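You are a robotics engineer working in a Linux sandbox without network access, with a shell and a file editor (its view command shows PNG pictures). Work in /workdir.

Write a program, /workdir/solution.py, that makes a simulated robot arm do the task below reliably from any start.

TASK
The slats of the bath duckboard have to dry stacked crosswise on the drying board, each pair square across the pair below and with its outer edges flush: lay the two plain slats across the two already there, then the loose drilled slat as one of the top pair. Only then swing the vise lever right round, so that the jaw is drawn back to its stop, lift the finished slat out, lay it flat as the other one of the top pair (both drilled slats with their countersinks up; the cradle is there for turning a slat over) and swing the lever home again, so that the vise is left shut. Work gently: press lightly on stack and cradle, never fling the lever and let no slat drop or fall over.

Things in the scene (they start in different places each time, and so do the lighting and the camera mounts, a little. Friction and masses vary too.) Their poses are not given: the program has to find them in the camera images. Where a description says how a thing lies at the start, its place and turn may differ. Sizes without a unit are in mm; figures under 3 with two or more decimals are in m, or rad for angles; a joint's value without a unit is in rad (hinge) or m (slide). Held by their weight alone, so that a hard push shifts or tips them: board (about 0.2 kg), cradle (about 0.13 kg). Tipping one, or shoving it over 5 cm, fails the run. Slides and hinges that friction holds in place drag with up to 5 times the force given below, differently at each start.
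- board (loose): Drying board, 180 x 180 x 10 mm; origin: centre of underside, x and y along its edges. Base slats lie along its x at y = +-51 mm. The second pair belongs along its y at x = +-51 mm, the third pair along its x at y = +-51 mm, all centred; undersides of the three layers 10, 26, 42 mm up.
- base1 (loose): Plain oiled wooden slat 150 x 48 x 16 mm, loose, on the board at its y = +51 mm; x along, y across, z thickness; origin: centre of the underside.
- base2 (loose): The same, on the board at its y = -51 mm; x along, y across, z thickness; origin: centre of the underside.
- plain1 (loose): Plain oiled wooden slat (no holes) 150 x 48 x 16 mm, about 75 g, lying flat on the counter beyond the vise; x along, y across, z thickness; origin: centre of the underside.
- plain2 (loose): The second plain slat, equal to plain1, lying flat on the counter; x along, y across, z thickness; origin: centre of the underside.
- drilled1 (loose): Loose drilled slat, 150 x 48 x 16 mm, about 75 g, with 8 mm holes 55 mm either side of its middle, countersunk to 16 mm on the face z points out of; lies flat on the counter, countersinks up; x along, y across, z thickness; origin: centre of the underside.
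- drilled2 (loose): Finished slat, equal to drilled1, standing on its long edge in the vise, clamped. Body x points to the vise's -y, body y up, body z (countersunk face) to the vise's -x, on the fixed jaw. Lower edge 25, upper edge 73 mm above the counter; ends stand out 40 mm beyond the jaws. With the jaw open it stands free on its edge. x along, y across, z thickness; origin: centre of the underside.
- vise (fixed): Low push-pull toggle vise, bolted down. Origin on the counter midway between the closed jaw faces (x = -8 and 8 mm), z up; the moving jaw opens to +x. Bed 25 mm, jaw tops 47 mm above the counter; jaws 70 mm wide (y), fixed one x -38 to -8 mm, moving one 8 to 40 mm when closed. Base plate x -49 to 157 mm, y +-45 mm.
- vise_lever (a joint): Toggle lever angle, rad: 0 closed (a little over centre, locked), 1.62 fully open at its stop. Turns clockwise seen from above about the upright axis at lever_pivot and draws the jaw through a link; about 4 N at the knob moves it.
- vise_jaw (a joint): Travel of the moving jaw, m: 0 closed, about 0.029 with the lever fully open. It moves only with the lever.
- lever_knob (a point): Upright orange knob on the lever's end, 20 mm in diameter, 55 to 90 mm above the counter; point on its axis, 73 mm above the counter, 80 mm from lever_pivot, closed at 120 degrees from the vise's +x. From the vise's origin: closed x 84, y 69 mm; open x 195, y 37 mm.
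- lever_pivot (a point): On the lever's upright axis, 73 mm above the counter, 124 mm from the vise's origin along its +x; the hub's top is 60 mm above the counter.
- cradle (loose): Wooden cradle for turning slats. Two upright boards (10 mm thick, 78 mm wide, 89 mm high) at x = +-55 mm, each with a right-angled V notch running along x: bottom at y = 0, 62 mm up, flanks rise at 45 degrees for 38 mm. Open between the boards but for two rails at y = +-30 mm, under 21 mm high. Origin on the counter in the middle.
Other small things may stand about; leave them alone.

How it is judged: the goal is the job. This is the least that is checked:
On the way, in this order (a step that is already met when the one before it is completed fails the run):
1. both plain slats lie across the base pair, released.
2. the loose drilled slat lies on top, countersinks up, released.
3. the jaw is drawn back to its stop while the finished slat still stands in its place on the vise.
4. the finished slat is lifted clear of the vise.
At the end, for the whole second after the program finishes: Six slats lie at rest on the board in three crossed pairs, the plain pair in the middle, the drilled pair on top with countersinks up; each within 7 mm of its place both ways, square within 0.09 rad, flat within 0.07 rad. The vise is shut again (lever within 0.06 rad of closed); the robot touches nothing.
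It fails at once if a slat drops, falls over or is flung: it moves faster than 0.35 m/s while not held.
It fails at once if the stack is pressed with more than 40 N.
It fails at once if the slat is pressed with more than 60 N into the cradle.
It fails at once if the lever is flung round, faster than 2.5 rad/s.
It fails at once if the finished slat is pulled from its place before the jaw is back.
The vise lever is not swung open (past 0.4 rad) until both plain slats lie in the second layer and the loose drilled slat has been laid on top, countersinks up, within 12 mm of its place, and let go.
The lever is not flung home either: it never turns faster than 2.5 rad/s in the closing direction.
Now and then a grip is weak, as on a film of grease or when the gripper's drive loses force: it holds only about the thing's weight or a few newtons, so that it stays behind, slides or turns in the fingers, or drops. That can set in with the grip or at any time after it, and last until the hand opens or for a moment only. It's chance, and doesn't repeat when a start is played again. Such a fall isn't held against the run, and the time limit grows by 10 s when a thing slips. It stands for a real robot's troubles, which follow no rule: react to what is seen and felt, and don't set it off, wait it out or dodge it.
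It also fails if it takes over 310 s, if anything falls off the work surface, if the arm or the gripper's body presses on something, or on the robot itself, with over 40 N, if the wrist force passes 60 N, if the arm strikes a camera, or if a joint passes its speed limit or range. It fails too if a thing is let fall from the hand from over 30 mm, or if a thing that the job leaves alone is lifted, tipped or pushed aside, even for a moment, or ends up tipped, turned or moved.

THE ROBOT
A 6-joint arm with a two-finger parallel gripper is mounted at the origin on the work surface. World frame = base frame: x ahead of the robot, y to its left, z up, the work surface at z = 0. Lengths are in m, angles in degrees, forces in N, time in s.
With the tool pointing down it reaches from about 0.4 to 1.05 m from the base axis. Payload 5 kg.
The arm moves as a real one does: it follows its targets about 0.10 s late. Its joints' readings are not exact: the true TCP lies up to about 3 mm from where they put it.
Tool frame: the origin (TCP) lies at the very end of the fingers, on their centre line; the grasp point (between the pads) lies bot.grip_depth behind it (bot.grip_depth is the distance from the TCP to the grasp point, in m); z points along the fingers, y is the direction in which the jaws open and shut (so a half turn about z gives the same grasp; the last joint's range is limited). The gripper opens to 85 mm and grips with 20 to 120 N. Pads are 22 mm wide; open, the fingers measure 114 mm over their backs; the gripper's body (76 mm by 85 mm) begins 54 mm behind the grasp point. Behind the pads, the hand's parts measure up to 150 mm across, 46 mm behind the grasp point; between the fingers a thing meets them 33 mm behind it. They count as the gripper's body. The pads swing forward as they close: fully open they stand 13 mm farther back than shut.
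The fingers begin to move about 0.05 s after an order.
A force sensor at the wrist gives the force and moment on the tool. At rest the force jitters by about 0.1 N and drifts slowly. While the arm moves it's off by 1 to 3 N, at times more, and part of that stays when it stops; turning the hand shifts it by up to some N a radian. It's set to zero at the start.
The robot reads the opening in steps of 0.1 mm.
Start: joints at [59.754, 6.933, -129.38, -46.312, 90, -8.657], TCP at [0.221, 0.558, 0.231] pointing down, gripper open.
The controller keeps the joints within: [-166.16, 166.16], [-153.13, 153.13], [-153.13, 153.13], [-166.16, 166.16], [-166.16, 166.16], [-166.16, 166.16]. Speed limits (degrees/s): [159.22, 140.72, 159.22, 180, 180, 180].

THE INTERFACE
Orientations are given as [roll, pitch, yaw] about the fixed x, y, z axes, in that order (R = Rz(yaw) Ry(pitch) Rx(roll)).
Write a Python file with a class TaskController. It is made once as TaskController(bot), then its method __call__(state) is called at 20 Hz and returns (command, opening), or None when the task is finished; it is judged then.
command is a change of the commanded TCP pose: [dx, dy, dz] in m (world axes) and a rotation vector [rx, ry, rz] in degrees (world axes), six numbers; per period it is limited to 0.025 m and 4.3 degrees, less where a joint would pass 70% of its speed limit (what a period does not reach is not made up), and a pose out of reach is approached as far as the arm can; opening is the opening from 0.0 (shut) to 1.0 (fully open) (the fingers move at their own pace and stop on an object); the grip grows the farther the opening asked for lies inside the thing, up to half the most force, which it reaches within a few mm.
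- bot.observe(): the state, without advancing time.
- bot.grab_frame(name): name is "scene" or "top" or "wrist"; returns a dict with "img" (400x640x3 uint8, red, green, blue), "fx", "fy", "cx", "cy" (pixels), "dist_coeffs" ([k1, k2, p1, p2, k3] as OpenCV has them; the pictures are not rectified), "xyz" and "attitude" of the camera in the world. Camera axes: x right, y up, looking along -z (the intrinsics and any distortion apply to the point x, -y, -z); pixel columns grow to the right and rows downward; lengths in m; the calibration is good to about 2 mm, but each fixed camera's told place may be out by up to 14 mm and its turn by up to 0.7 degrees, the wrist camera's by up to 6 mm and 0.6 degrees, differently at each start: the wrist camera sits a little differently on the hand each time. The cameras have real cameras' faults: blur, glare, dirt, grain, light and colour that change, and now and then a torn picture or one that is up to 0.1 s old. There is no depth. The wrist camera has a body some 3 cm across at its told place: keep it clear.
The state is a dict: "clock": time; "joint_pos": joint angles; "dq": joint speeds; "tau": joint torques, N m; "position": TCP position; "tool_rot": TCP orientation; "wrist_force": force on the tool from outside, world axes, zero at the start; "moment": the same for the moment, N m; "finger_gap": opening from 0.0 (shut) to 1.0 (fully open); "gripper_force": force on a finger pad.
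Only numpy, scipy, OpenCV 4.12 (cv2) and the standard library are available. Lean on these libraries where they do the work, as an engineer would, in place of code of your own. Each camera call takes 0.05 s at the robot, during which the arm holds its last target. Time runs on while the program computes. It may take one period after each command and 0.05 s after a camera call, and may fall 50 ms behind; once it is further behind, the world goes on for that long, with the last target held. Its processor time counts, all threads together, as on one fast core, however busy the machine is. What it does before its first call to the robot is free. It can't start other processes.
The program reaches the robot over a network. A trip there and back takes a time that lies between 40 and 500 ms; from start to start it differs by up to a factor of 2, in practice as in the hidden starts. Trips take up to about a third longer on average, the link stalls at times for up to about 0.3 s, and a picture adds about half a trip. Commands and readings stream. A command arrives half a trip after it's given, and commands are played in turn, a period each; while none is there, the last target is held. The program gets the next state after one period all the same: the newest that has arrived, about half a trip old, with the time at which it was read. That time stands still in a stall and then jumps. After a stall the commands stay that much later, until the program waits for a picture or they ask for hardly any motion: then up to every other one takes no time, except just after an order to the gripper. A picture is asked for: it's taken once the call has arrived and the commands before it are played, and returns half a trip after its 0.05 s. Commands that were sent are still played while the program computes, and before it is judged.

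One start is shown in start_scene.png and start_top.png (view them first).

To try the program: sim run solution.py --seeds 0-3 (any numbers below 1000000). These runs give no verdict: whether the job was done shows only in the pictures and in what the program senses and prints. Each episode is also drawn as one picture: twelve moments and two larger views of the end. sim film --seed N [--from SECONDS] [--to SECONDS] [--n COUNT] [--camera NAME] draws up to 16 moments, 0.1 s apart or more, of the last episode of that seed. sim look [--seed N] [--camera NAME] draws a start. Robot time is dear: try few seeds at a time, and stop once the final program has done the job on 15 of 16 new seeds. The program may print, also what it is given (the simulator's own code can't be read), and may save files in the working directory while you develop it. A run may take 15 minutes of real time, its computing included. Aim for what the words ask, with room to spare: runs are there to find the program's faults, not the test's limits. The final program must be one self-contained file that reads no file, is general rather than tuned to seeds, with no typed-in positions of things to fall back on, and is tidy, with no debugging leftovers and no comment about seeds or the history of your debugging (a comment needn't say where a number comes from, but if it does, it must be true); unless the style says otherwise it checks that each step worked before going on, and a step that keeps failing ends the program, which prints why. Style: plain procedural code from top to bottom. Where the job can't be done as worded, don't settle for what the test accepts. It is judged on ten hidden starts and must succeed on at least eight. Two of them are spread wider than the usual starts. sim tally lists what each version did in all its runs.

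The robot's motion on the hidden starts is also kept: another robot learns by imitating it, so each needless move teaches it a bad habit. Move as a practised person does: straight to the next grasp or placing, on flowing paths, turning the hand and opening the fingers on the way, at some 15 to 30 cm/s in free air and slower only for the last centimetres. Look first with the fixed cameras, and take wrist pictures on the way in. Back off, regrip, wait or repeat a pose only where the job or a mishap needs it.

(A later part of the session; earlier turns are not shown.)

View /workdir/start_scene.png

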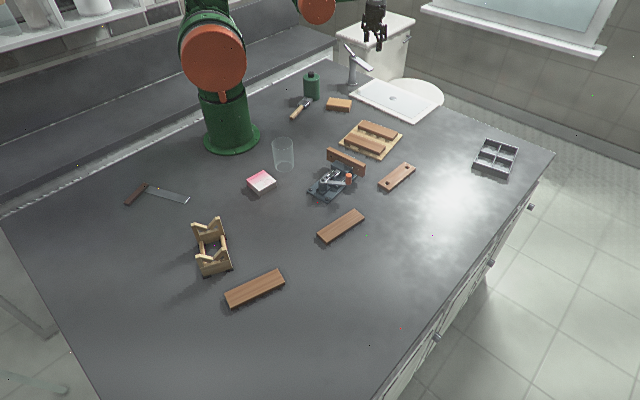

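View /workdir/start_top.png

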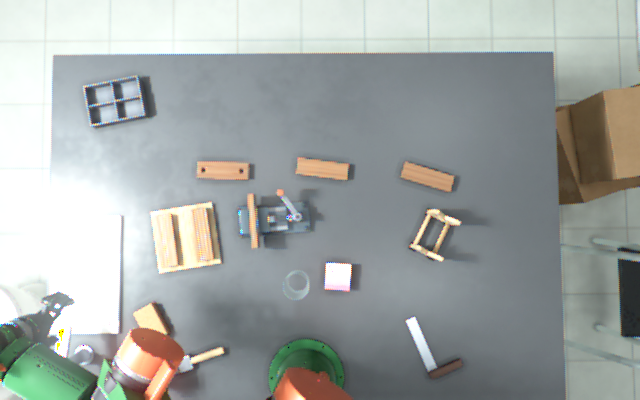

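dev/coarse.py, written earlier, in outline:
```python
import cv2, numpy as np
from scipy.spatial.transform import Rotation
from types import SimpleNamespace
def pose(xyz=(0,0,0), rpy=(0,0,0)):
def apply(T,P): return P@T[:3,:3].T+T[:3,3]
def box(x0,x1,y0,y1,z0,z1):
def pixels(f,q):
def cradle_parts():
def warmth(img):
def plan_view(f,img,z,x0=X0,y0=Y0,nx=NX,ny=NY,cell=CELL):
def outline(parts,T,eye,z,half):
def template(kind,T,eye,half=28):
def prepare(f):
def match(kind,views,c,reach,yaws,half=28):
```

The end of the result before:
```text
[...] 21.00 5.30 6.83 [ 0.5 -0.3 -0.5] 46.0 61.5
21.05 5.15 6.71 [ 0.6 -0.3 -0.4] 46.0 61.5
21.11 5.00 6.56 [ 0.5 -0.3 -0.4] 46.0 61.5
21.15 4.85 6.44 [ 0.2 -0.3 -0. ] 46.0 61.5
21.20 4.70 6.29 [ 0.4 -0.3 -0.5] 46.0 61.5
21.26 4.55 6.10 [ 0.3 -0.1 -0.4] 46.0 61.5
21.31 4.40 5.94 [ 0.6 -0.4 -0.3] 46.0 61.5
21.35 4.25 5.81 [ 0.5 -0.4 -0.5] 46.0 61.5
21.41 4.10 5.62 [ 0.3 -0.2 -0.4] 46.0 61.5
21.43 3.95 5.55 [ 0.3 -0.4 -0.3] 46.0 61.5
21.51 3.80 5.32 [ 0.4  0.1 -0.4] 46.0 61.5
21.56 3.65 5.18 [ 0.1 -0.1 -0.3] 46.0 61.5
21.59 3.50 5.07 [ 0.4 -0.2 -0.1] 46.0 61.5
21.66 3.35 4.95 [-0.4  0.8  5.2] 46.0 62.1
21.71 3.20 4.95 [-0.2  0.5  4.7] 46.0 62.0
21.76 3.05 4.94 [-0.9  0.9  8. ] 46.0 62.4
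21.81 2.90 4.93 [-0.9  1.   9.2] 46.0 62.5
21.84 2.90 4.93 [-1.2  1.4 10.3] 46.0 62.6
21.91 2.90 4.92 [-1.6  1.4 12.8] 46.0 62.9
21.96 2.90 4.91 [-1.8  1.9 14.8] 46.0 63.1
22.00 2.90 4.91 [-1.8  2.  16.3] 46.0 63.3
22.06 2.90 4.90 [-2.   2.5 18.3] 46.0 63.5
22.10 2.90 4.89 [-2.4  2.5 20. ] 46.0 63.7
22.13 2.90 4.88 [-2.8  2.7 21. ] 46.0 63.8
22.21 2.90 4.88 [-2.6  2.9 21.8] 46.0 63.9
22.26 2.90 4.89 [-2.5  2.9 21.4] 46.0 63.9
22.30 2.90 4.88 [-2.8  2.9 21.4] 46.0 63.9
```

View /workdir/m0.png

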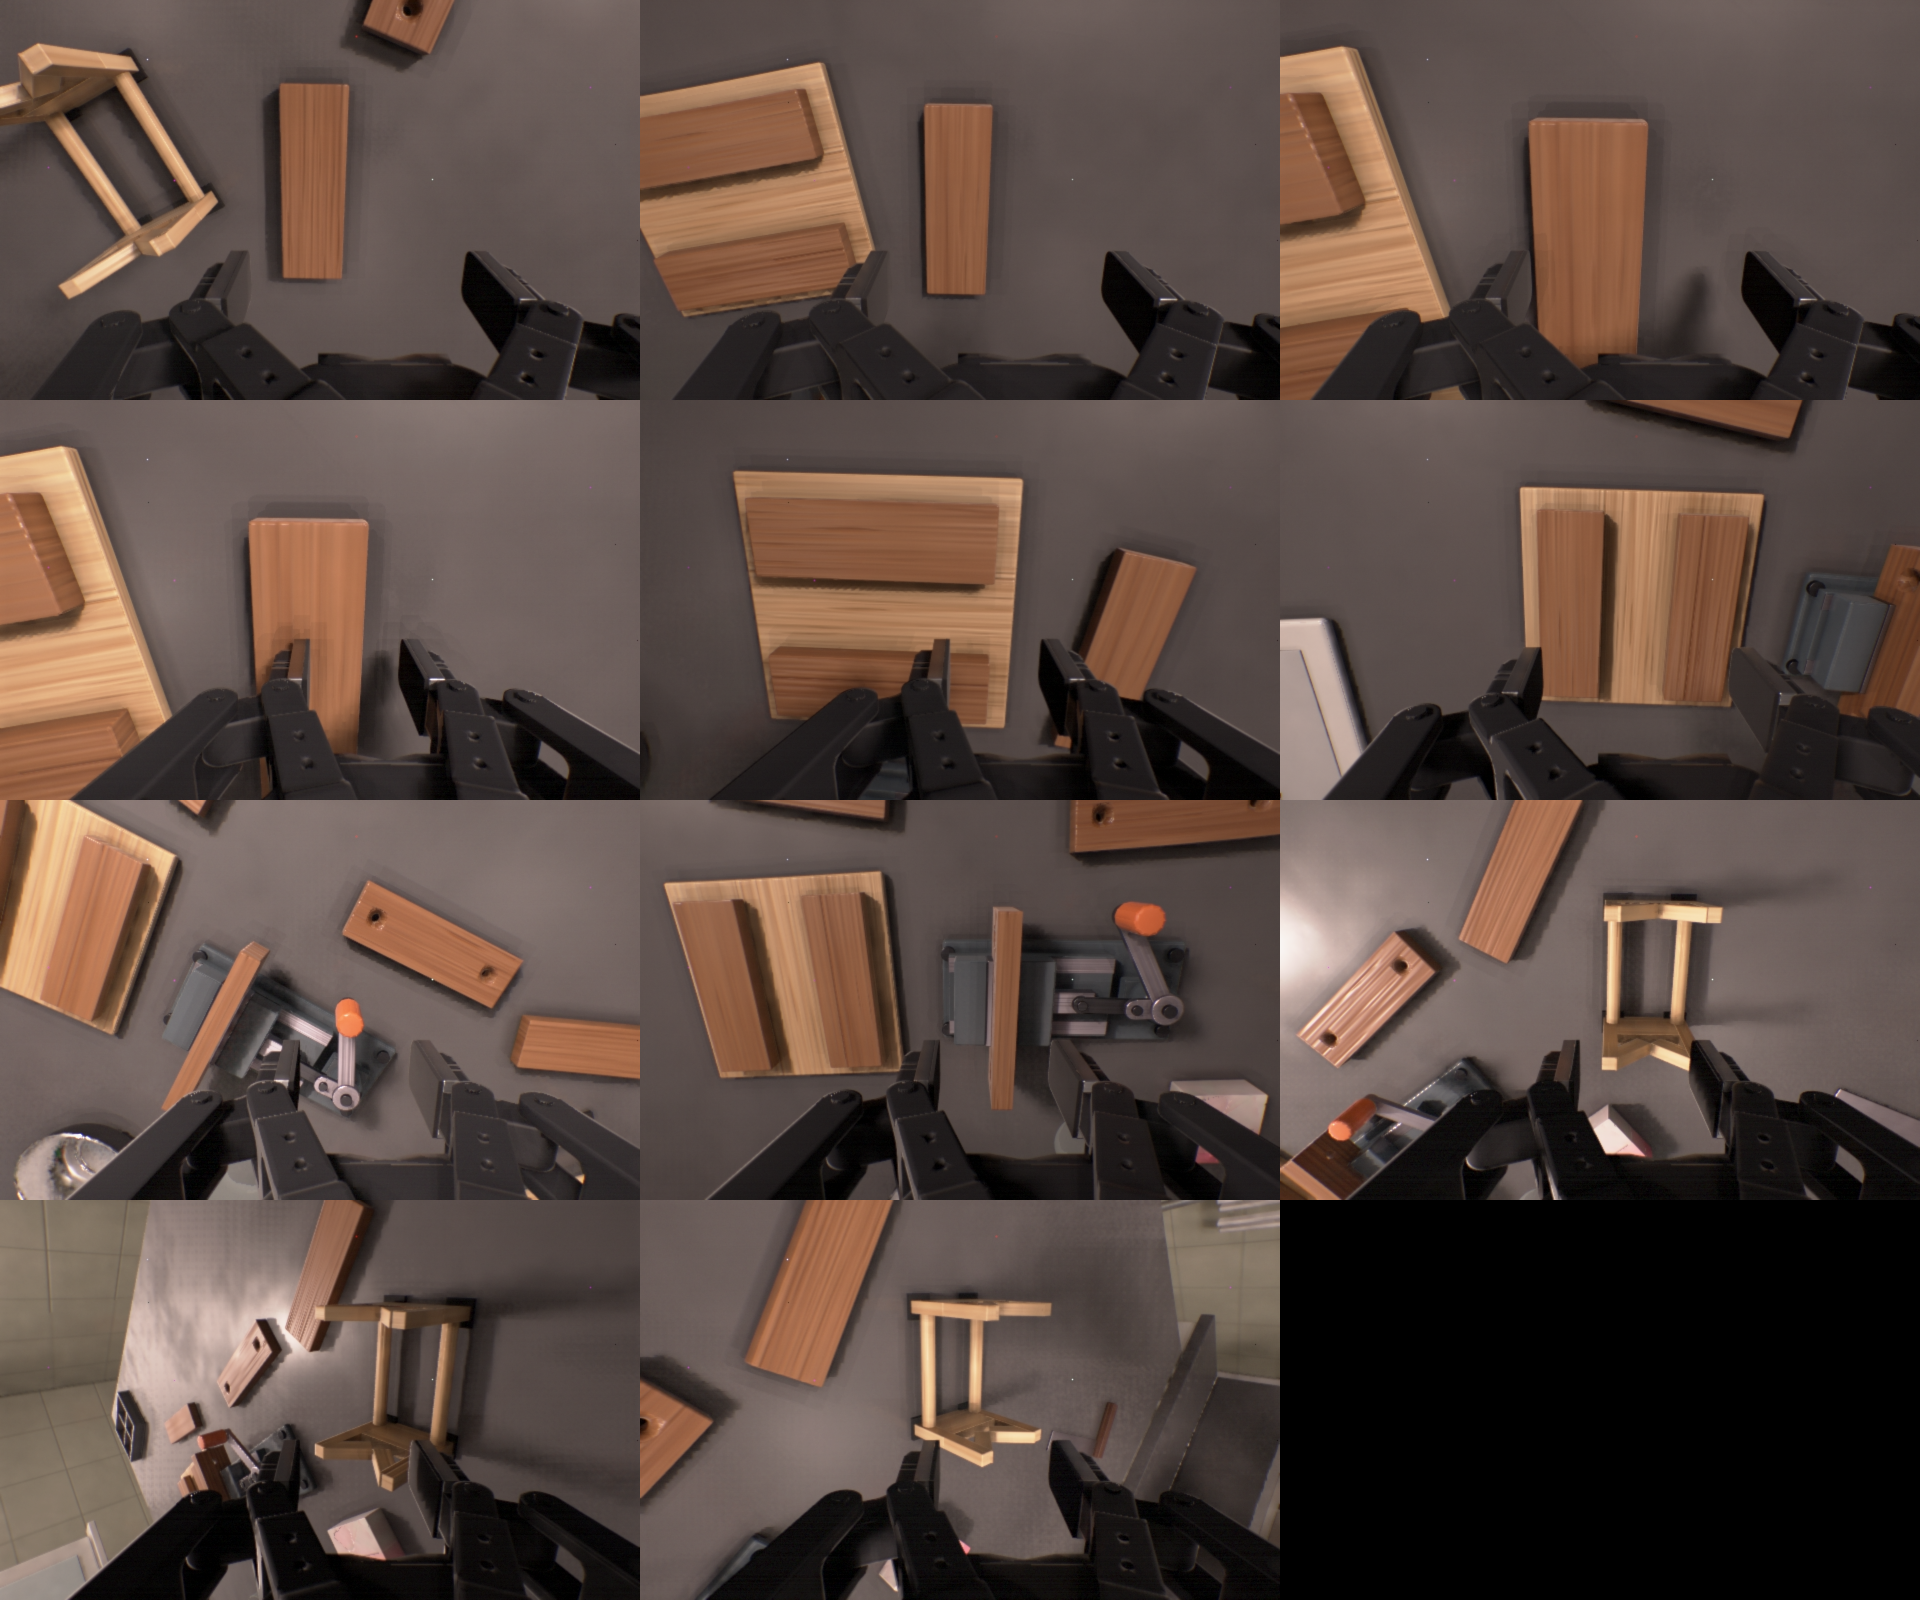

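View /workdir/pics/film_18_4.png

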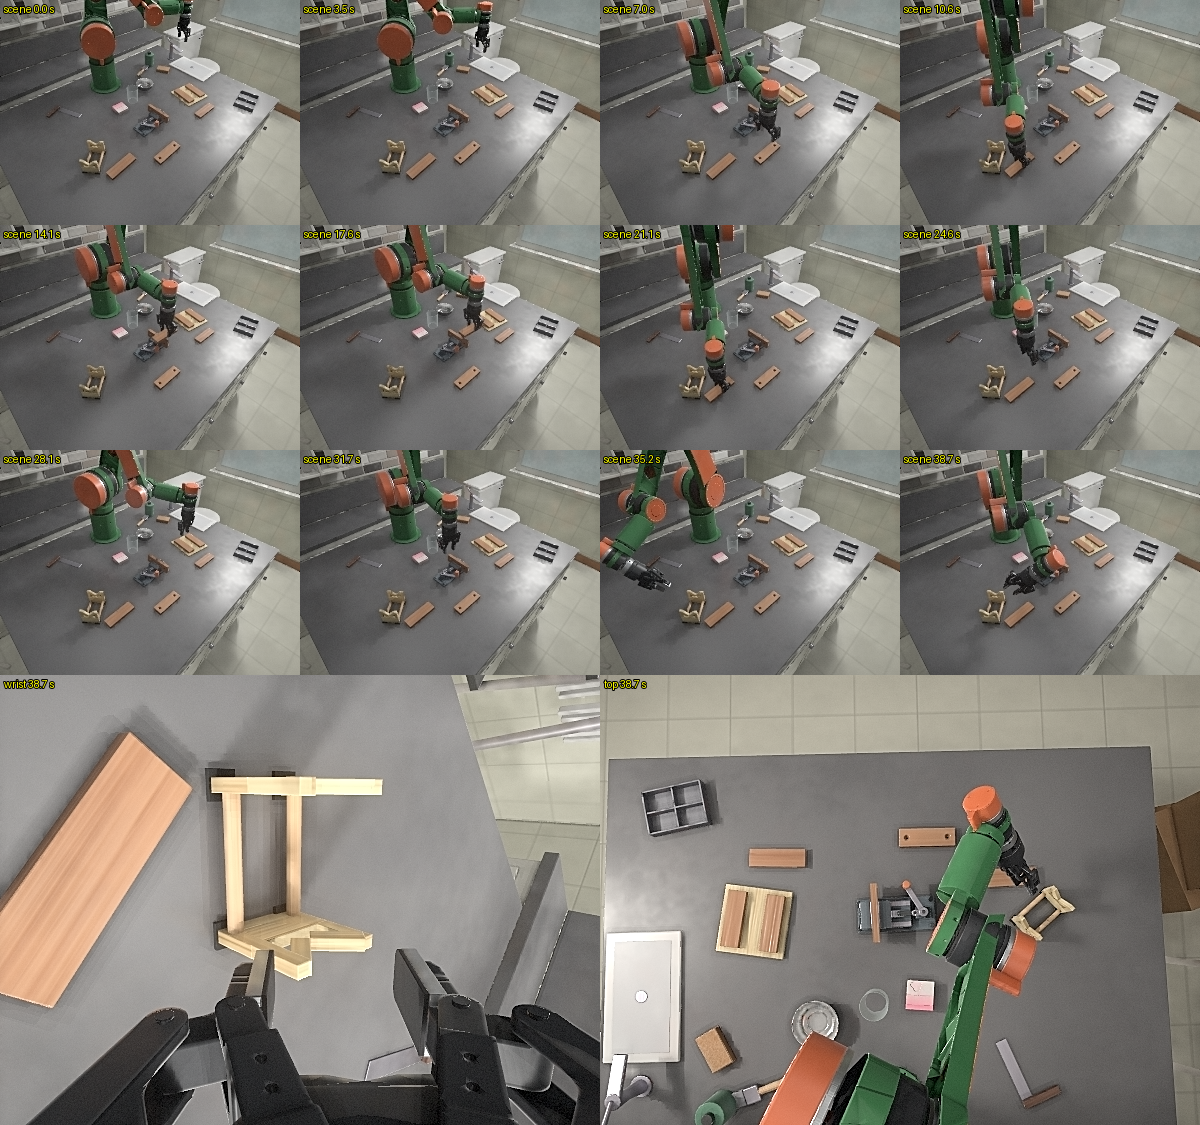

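```bash
cd /workdir; cat > dev/t3.py <<'E'
import sys; sys.path.insert(0,'dev')
from coarse import *
import pickle,glob
from scipy.optimize import least_squares
np.set_printoptions(precision=4,suppress=True,linewidth=200)
S=[]
for fn in sorted(glob.glob('data/p1_*')):
    O,L,P=pickle.load(open(fn,'rb')); S+=[l[0] for l in L[::3]]
    for p in P[-3:]: print(p[0],p[2]['joint_pos'],p[2]['position'],p[2]['tool_rot'])
    print(np.linalg.inv(pose(P[0][2]['position'],P[0][2]['tool_rot']))@pose(P[0][1]['xyz'],P[0][1]['attitude']))
    for p in P: print(p[0],(np.linalg.inv(pose(p[2]['position'],p[2]['tool_rot']))@pose(p[1]['xyz'],p[1]['attitude']))[:3,3]*1000,p[2]['dq'].round(1))
q=np.radians([s['joint_pos'] for s in S]); p=np.array([s['position'] for s in S]); Z=np.array([pose((0,0,0),s['tool_rot'])[:3,2] for s in S])
def fk(x):
    a1,h,L2,L3,L4,d,Lt,o2,o3=x
    t2=q[:,1]+o2; t3=q[:,1]-q[:,2]+o3; t4=q[:,1]-q[:,2]+q[:,3]
    r=a1+L2*np.sin(t2)+L3*np.sin(t3)+L4*np.sin(t4); z=h+L2*np.cos(t2)+L3*np.cos(t3)+L4*np.cos(t4)
    c,s=np.cos(q[:,0]),np.sin(q[:,0])
    return np.c_[r*c-d*s,r*s+d*c,z]+Lt*Z
r=least_squares(lambda x:(fk(x)-p).ravel(),[0,.2,.5,.4,.2,.09,.25,0,0]); print(r.x,np.abs(r.fun).max())
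O,L,P=pickle.load(open(sorted(glob.glob('data/p1_*'))[1],'rb'))
O,L,Q=pickle.load(open(sorted(glob.glob('data/p1_*'))[0],'rb'))
c=lambda im,x,y:cv2.resize(im[y:y+300,x:x+300,::-1],None,fx=2.2,fy=2.2,interpolation=cv2.INTER_CUBIC)
cv2.imwrite('m.png',np.vstack([np.hstack([c(Q[0][1]['img'],0,20),c(Q[-2][1]['img'],230,50),c(Q[-1][1]['img'],200,30)]),np.hstack([c(Q[7][1]['img'],280,50),c(P[-3][1]['img'],200,30),c(P[4][1]['img'],200,30)])]))
E
python3 dev/t3.py
```

View /workdir/m.png

View /workdir/m1.png

```text
cradle [ -41.1126   -2.2142 -146.709   -53.7735   91.2632    3.7898] [ 0.4233 -0.2428  0.1933] [-178.7873    0.8033  -44.9019]
cradle tilt [ -71.018    -0.218  -142.3734  -26.718   129.9026  -35.8219] [ 0.3586 -0.3084  0.1673] [-133.8518    0.529   -44.3385]
cradle tilt [ -15.0121   12.6202 -125.0369  -21.2948   53.7237   39.1607] [ 0.4873 -0.179   0.1676] [136.2502   0.5453 -45.6173]
[[-0.0012  0.9573  0.2892  0.0744]
 [ 1.      0.0006  0.002  -0.0131]
 [ 0.0017  0.2892 -0.9573 -0.1418]
 [ 0.      0.      0.      1.    ]]
slat3 [  74.4338  -13.0971 -141.7615] [ 0.4 -0.2  0.1 -0.  -0.  -0.1]
slat4 [  75.9359  -14.0398 -141.2453] [-0.2 -0.4  0.1  0.1  0.   0.1]
low [  74.7487  -12.7018 -143.2303] [ 0.  -0.2  0.1 -0.2 -0.1  0.1]
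gripped [  74.7515  -12.69   -143.2625] [-0.   0.1 -0.1 -0.1  0.   0.1]
board held [  74.4603  -13.6853 -137.283 ] [-0.  -1.8 -0.  -0.1 -0.1 -0. ]
board [  74.4236  -12.6168 -143.9811] [-0.   0.6  0.4 -0.   0.   0.1]
knob [  74.4397  -11.1507 -144.2333] [ 0.1  0.3 -0.   0.1 -0.2 -0.1]
vslat [  74.4749  -13.4372 -143.2607] [-0.4  0.1 -0.  -0.   0.1  0.2]
cradle [  74.9303  -11.9634 -142.6062] [ 0.  -0.2  0.2 -0.1 -0.1  0.1]
cradle tilt [  75.096   -11.0251 -144.0828] [ 0.3 -0.8 -0.1  0.2  0.2 -0.2]
cradle tilt [  74.5559  -15.0375 -142.6754] [-0.3 -0.8  0.1  0.4 -0.1  0. ]
cradle [ -48.6809   16.81   -127.2237  -54.1916   90.0046   -0.7383] [ 0.4779 -0.4068  0.1816] [-179.9974   -0.158   -47.9426]
cradle tilt [ -71.4803   20.4014 -121.4849  -30.1562  130.3775  -31.6418] [ 0.4101 -0.4679  0.1543] [-135.0447   -0.0288  -47.9245]
cradle tilt [ -26.8641   27.1683 -112.1403  -29.5163   48.7535   28.6786] [ 0.5451 -0.346   0.1545] [135.0289  -0.0362 -48.0149]
[[-0.0007  0.9569  0.2904  0.0748]
 [ 1.     -0.0004  0.0037 -0.0128]
 [ 0.0036  0.2905 -0.9569 -0.1405]
 [ 0.      0.      0.      1.    ]]
slat3 [  74.777   -12.7874 -140.5032] [-0.  -1.4 -0.   0.   0.1 -0.1]
slat4 [  73.1572  -13.5175 -143.4391] [ 0.4 -0.1 -0.1 -0.1 -0.2 -0.1]
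low [  74.7472  -12.6899 -143.2554] [ 0.   0.2 -0.2  0.1 -0.1  0.1]
gripped [  74.7432  -12.6886 -143.2611] [-0.2 -0.2  0.  -0.1 -0.   0.1]
board held [  73.8497  -14.0207 -138.5838] [-0.  -0.5  0.4  0.  -0.1  0. ]
board [  74.2191  -13.335  -143.2471] [ 0.1  0.   0.1  0.1 -0.2  0.2]
knob [  74.1533  -11.6273 -143.2929] [ 0.1  0.1 -0.1 -0.  -0.1 -0.1]
vslat [  74.4981  -13.3107 -143.9319] [-0.2  0.2  0.1 -0.1 -0.1  0.2]
cradle [  74.9227  -11.8177 -142.0187] [ 0.4 -0.2  0.2  0.1 -0.   0.1]
cradle tilt [  75.0851  -11.3062 -143.569 ] [ 0.1 -0.8 -0.2  0.1 -0.1 -0.3]
cradle tilt [  74.7123  -14.8668 -144.5288] [-0.4 -0.3 -0.1  0.3 -0.1  0.1]
[-0.      0.3491  0.4156  0.4133  0.2575  0.0903  0.2315 -0.     -0.    ] 4.996003610813204e-16
```

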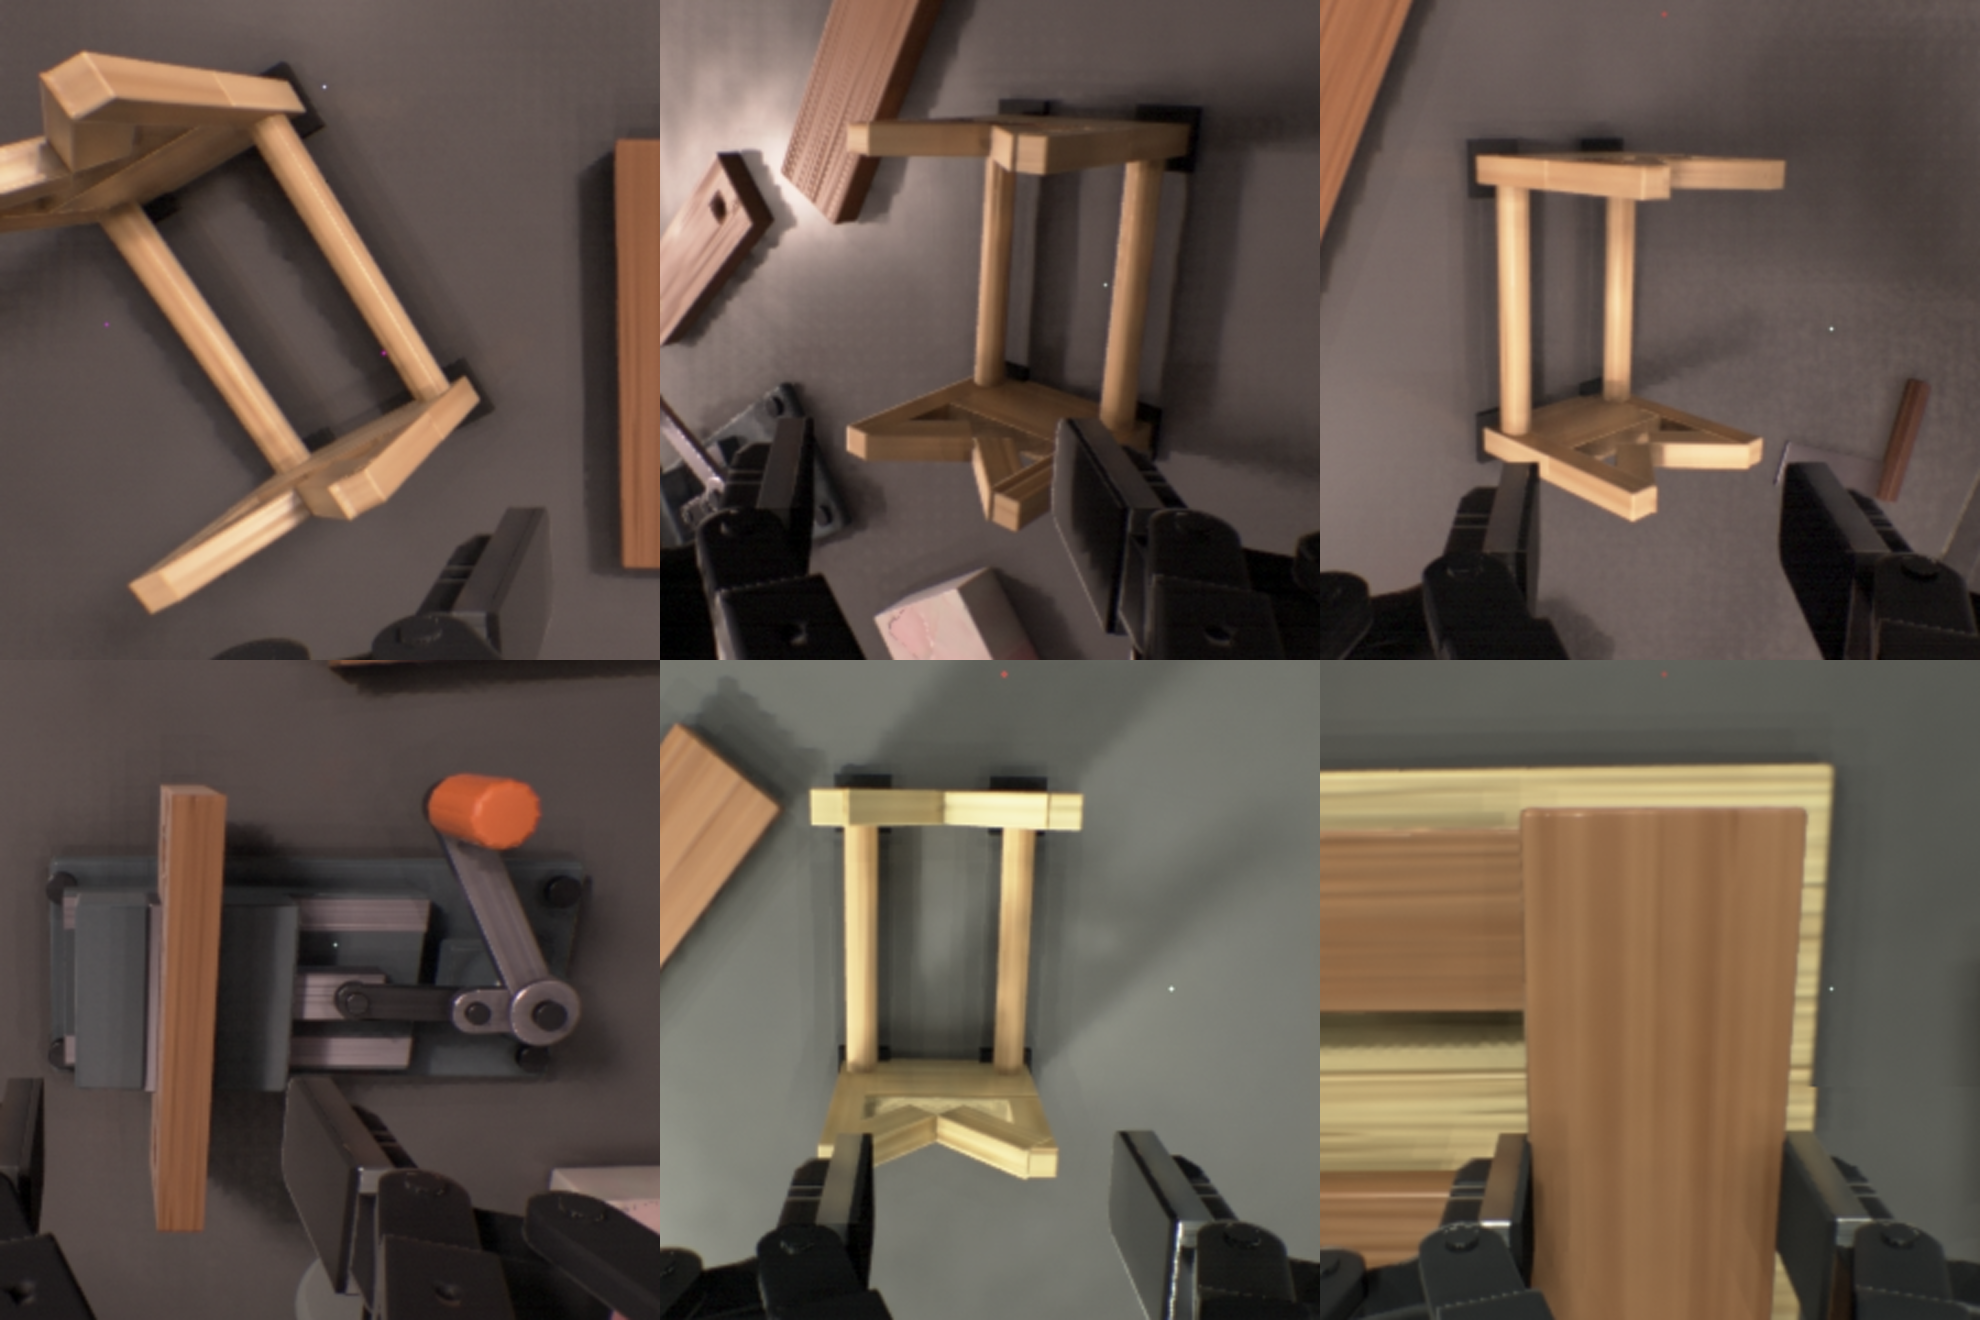

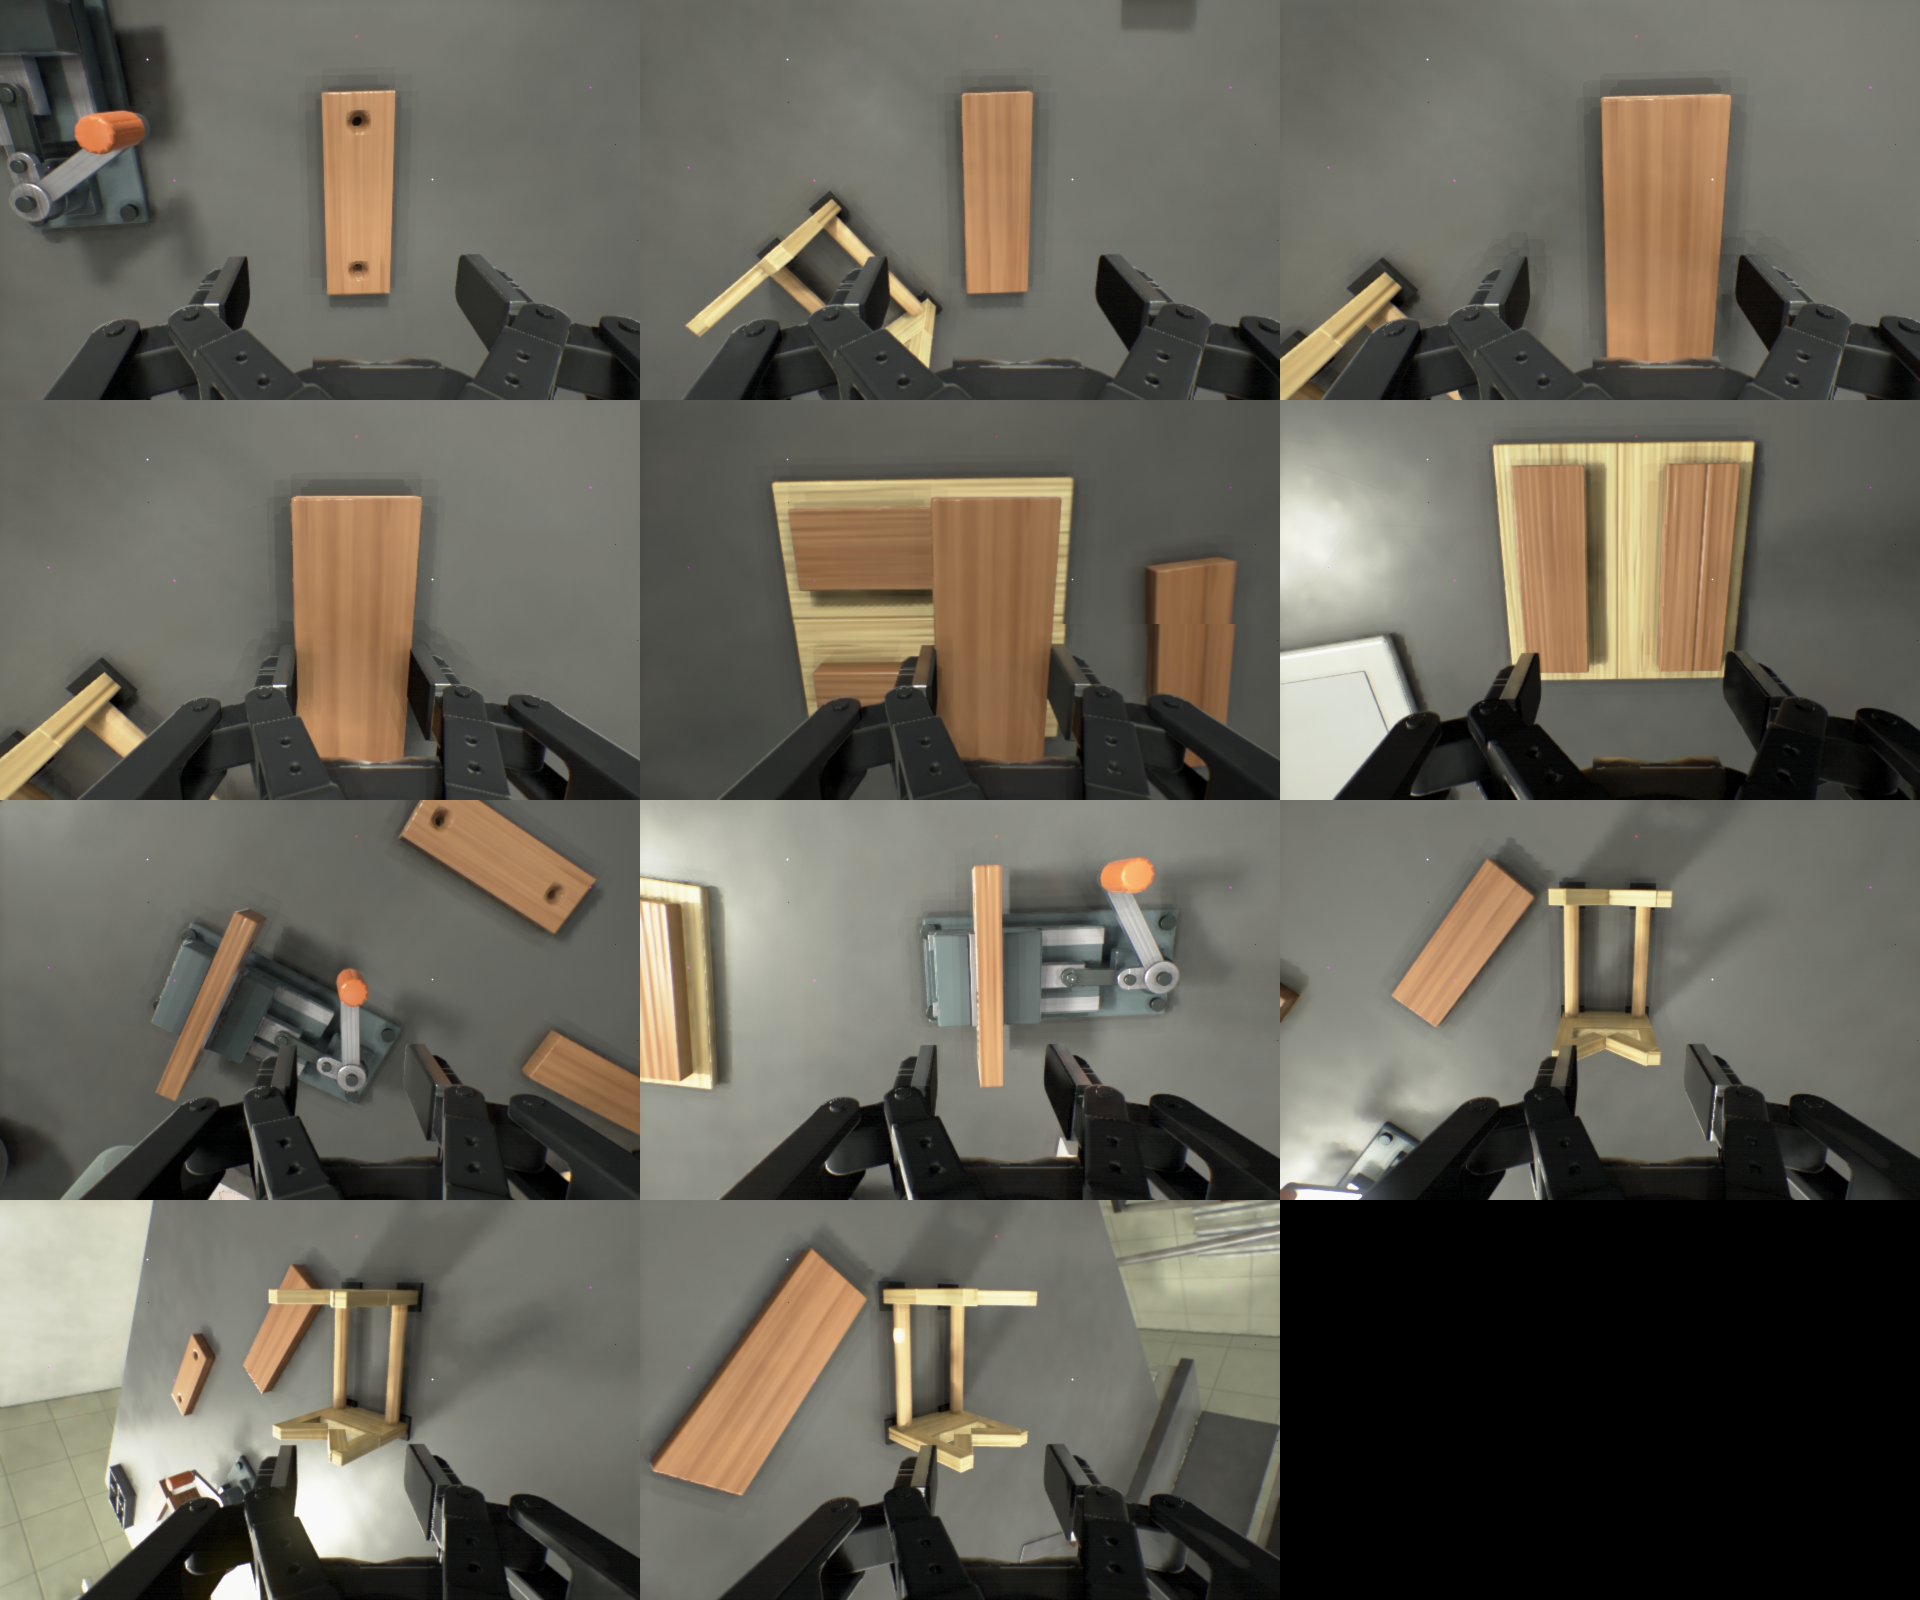

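```bash
cd /workdir; cat > dev/t4.py <<'E'
import pickle,glob,numpy as np
np.set_printoptions(precision=1,suppress=True,linewidth=200)
O,L,P=pickle.load(open(sorted(glob.glob('data/p1_*'))[1],'rb'))
i0=[i for i,l in enumerate(L) if l[2]==.45][0]
for s,T,o in L[i0-12:i0+24]: print('%.2f'%s['clock'],o,(s['position']-T[:3,3])*1000,s['wrist_force'],round(s['finger_gap']*85,1),round(s['gripper_force'],1))
i0=[i for i,l in enumerate(L) if l[2]==.9][0]
for s,T,o in L[i0-1:i0+24]: print('%.2f'%s['clock'],o,(s['position']-T[:3,3])*1000,s['wrist_force'],round(s['finger_gap']*85,1),round(s['gripper_force'],1))
E
python3 dev/t4.py
```

```text
9.18 1 [-1.   1.3 36.2] [-0.1  0.3  0.6] 85.0 0.0
9.25 1 [-1.   1.3 29.2] [ 1.1 -0.8 -0.4] 85.0 0.0
9.29 1 [-1.   1.3 25.5] [ 1.2 -0.4  0.1] 85.0 0.0
9.34 1 [-1.2  1.5 20.5] [ 0.9 -0.4  0.5] 85.0 0.0
9.39 1 [-1.4  1.6 15.6] [ 0.9 -0.1 -0.1] 85.0 0.0
9.43 1 [-1.6  1.8 12. ] [ 0.3  0.3 -0.7] 85.0 0.0
9.49 1 [-1.7  1.8  7.9] [ 0.9 -0.1 -0.3] 85.0 0.0
9.54 1 [-1.4  1.6  5.7] [ 0.4 -0.3  0.1] 85.0 0.0
9.59 1 [-0.9  1.2  4.5] [ 0.3 -0.6 -0. ] 85.0 0.0
9.64 1 [-0.3  0.8  3.9] [ 1.  -0.4  0.4] 85.0 0.0
9.70 1 [0.4 0.3 3.5] [ 0.7 -0.4  0.4] 85.0 0.0
9.75 1 [0.7 0.  3. ] [ 0.8 -0.3  0.3] 85.0 0.0
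9.80 0.45 [ 0.8 -0.1  2.5] [ 0.9 -0.6  0.2] 85.0 0.0
10.18 0.45 [0.5 0.1 1.2] [ 0.7 -0.3  0.2] 85.0 0.0
10.23 0.45 [0.4 0.1 1.1] [0.7 0.  0. ] 85.0 0.0
10.28 0.45 [0.3 0.2 0.9] [ 0.7 -0.4  0.2] 85.0 0.0
10.32 0.45 [0.3 0.2 0.8] [ 0.7 -0.5 -0.1] 85.0 0.0
10.36 0.45 [0.2 0.3 0.7] [ 0.8 -0.4 -0.2] 85.0 0.0
10.42 0.45 [0.2 0.3 0.5] [ 0.4 -0.1  0.1] 78.4 0.0
10.48 0.45 [0.2 0.3 0.5] [ 0.5 -0.5  0.1] 69.4 0.0
10.53 0.45 [0.2 0.3 0.5] [ 0.4 -0.5  0.2] 62.4 0.0
10.58 0.45 [0.2 0.3 0.5] [ 0.7 -0.3  0.2] 55.1 0.1
10.63 0.45 [0.2 0.3 0.5] [-0.7  0.6  3.1] 47.6 2.1
10.68 0.45 [ 0.6 -0.   1. ] [ 0.4 -0.1  2.4] 46.0 61.1
10.73 0.45 [ 0.6 -0.1  1. ] [ 0.8 -0.2  0.7] 46.0 61.3
10.78 0.45 [ 0.6 -0.   1. ] [ 0.5 -0.2  0.5] 46.0 61.3
10.83 0.45 [ 0.6 -0.   1. ] [ 0.7 -0.2  0.6] 46.0 61.3
10.88 0.45 [ 0.6 -0.   1. ] [ 0.3 -0.3  0.6] 46.0 61.3
10.93 0.45 [ 0.6 -0.   1. ] [ 0.6 -0.2  0.4] 46.0 61.3
10.98 0.45 [ 0.6 -0.   1. ] [ 0.6 -0.2  0.4] 46.0 61.3
11.03 0.45 [ 0.6 -0.1  1. ] [ 0.5 -0.1  0.5] 46.0 61.3
11.08 0.45 [ 0.6 -0.1  1. ] [ 0.4 -0.1  0.6] 46.0 61.3
11.13 0.45 [ 0.6 -0.   1. ] [ 0.5 -0.   0.6] 46.0 61.3
11.18 0.45 [ 0.6 -0.1  1. ] [ 0.6 -0.1  0.6] 46.0 61.3
11.22 0.45 [ 0.6 -0.   1. ] [ 0.6 -0.3  0.7] 46.0 61.3
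11.27 0.45 [ 0.6 -0.1  0.9] [ 0.8 -0.1  0.4] 46.0 61.3
22.30 0.45 [ 1.3 -0.5  2. ] [-2.8  2.9 21.4] 46.0 63.9
22.35 0.9 [ 1.3 -0.5  2. ] [-2.6  2.9 21.3] 46.0 63.9
22.38 0.9 [ 1.3 -0.5  2. ] [-2.5  2.7 21.6] 46.0 63.9
22.46 0.9 [ 1.3 -0.5  2. ] [-2.8  2.8 21.4] 46.0 63.9
22.51 0.9 [ 1.3 -0.5  2. ] [-2.7  2.8 21.6] 46.0 63.9
22.56 0.9 [ 1.3 -0.5  2. ] [-3.   2.8 21.4] 46.0 63.9
22.60 0.9 [ 1.3 -0.5  2. ] [-2.7  2.8 21.4] 46.0 63.9
22.66 0.9 [ 1.2 -0.4  1.8] [ 1.1 -0.3  1. ] 50.6 0.0
22.71 0.9 [ 1.  -0.3  1.5] [ 1.  -0.5  0.7] 57.8 0.0
22.74 0.9 [ 0.9 -0.3  1.3] [ 0.6 -0.1  0.4] 62.7 0.0
22.80 0.9 [ 0.8 -0.1  1. ] [ 0.3 -0.1  0.4] 70.9 0.0
22.86 0.9 [ 0.7 -0.1  0.8] [ 0.6 -0.2  0. ] 76.3 0.0
22.91 0.9 [ 0.6 -0.   0.7] [ 0.8 -0.2  0.3] 76.5 0.0
22.94 0.9 [ 0.6 -0.   0.7] [ 0.8 -0.3 -0. ] 76.5 0.0
22.99 0.9 [ 0.6 -0.   0.7] [ 0.7 -0.1  0.2] 76.5 0.0
23.05 0.9 [ 0.6 -0.   0.7] [ 0.7 -0.1  0.3] 76.5 0.0
23.11 0.9 [0.6 0.  0.5] [ 0.9 -0.1  0.2] 76.5 0.0
23.15 0.9 [ 0.6  0.  -0.4] [ 0.8 -0.3  0.4] 76.5 0.0
23.21 0.9 [ 0.6  0.  -2.6] [ 0.6 -0.1  0.2] 76.5 0.0
23.26 0.9 [ 0.6  0.  -6.6] [ 0.6 -0.4  0.3] 76.5 0.0
23.30 0.9 [  0.5   0.  -12.7] [ 0.6 -0.2  0.2] 76.5 0.0
23.36 0.9 [  0.4   0.1 -20.5] [ 0.7 -0.1  0.3] 76.5 0.0
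23.40 0.9 [  0.3   0.2 -29.8] [ 0.6 -0.4  0. ] 76.5 0.0
23.45 0.9 [  0.1   0.4 -39.8] [ 0.7 -0.4  0.3] 76.5 0.0
23.51 0.9 [ -0.5   0.8 -49.9] [ 0.9 -0.4 -0.3] 76.5 0.0
```

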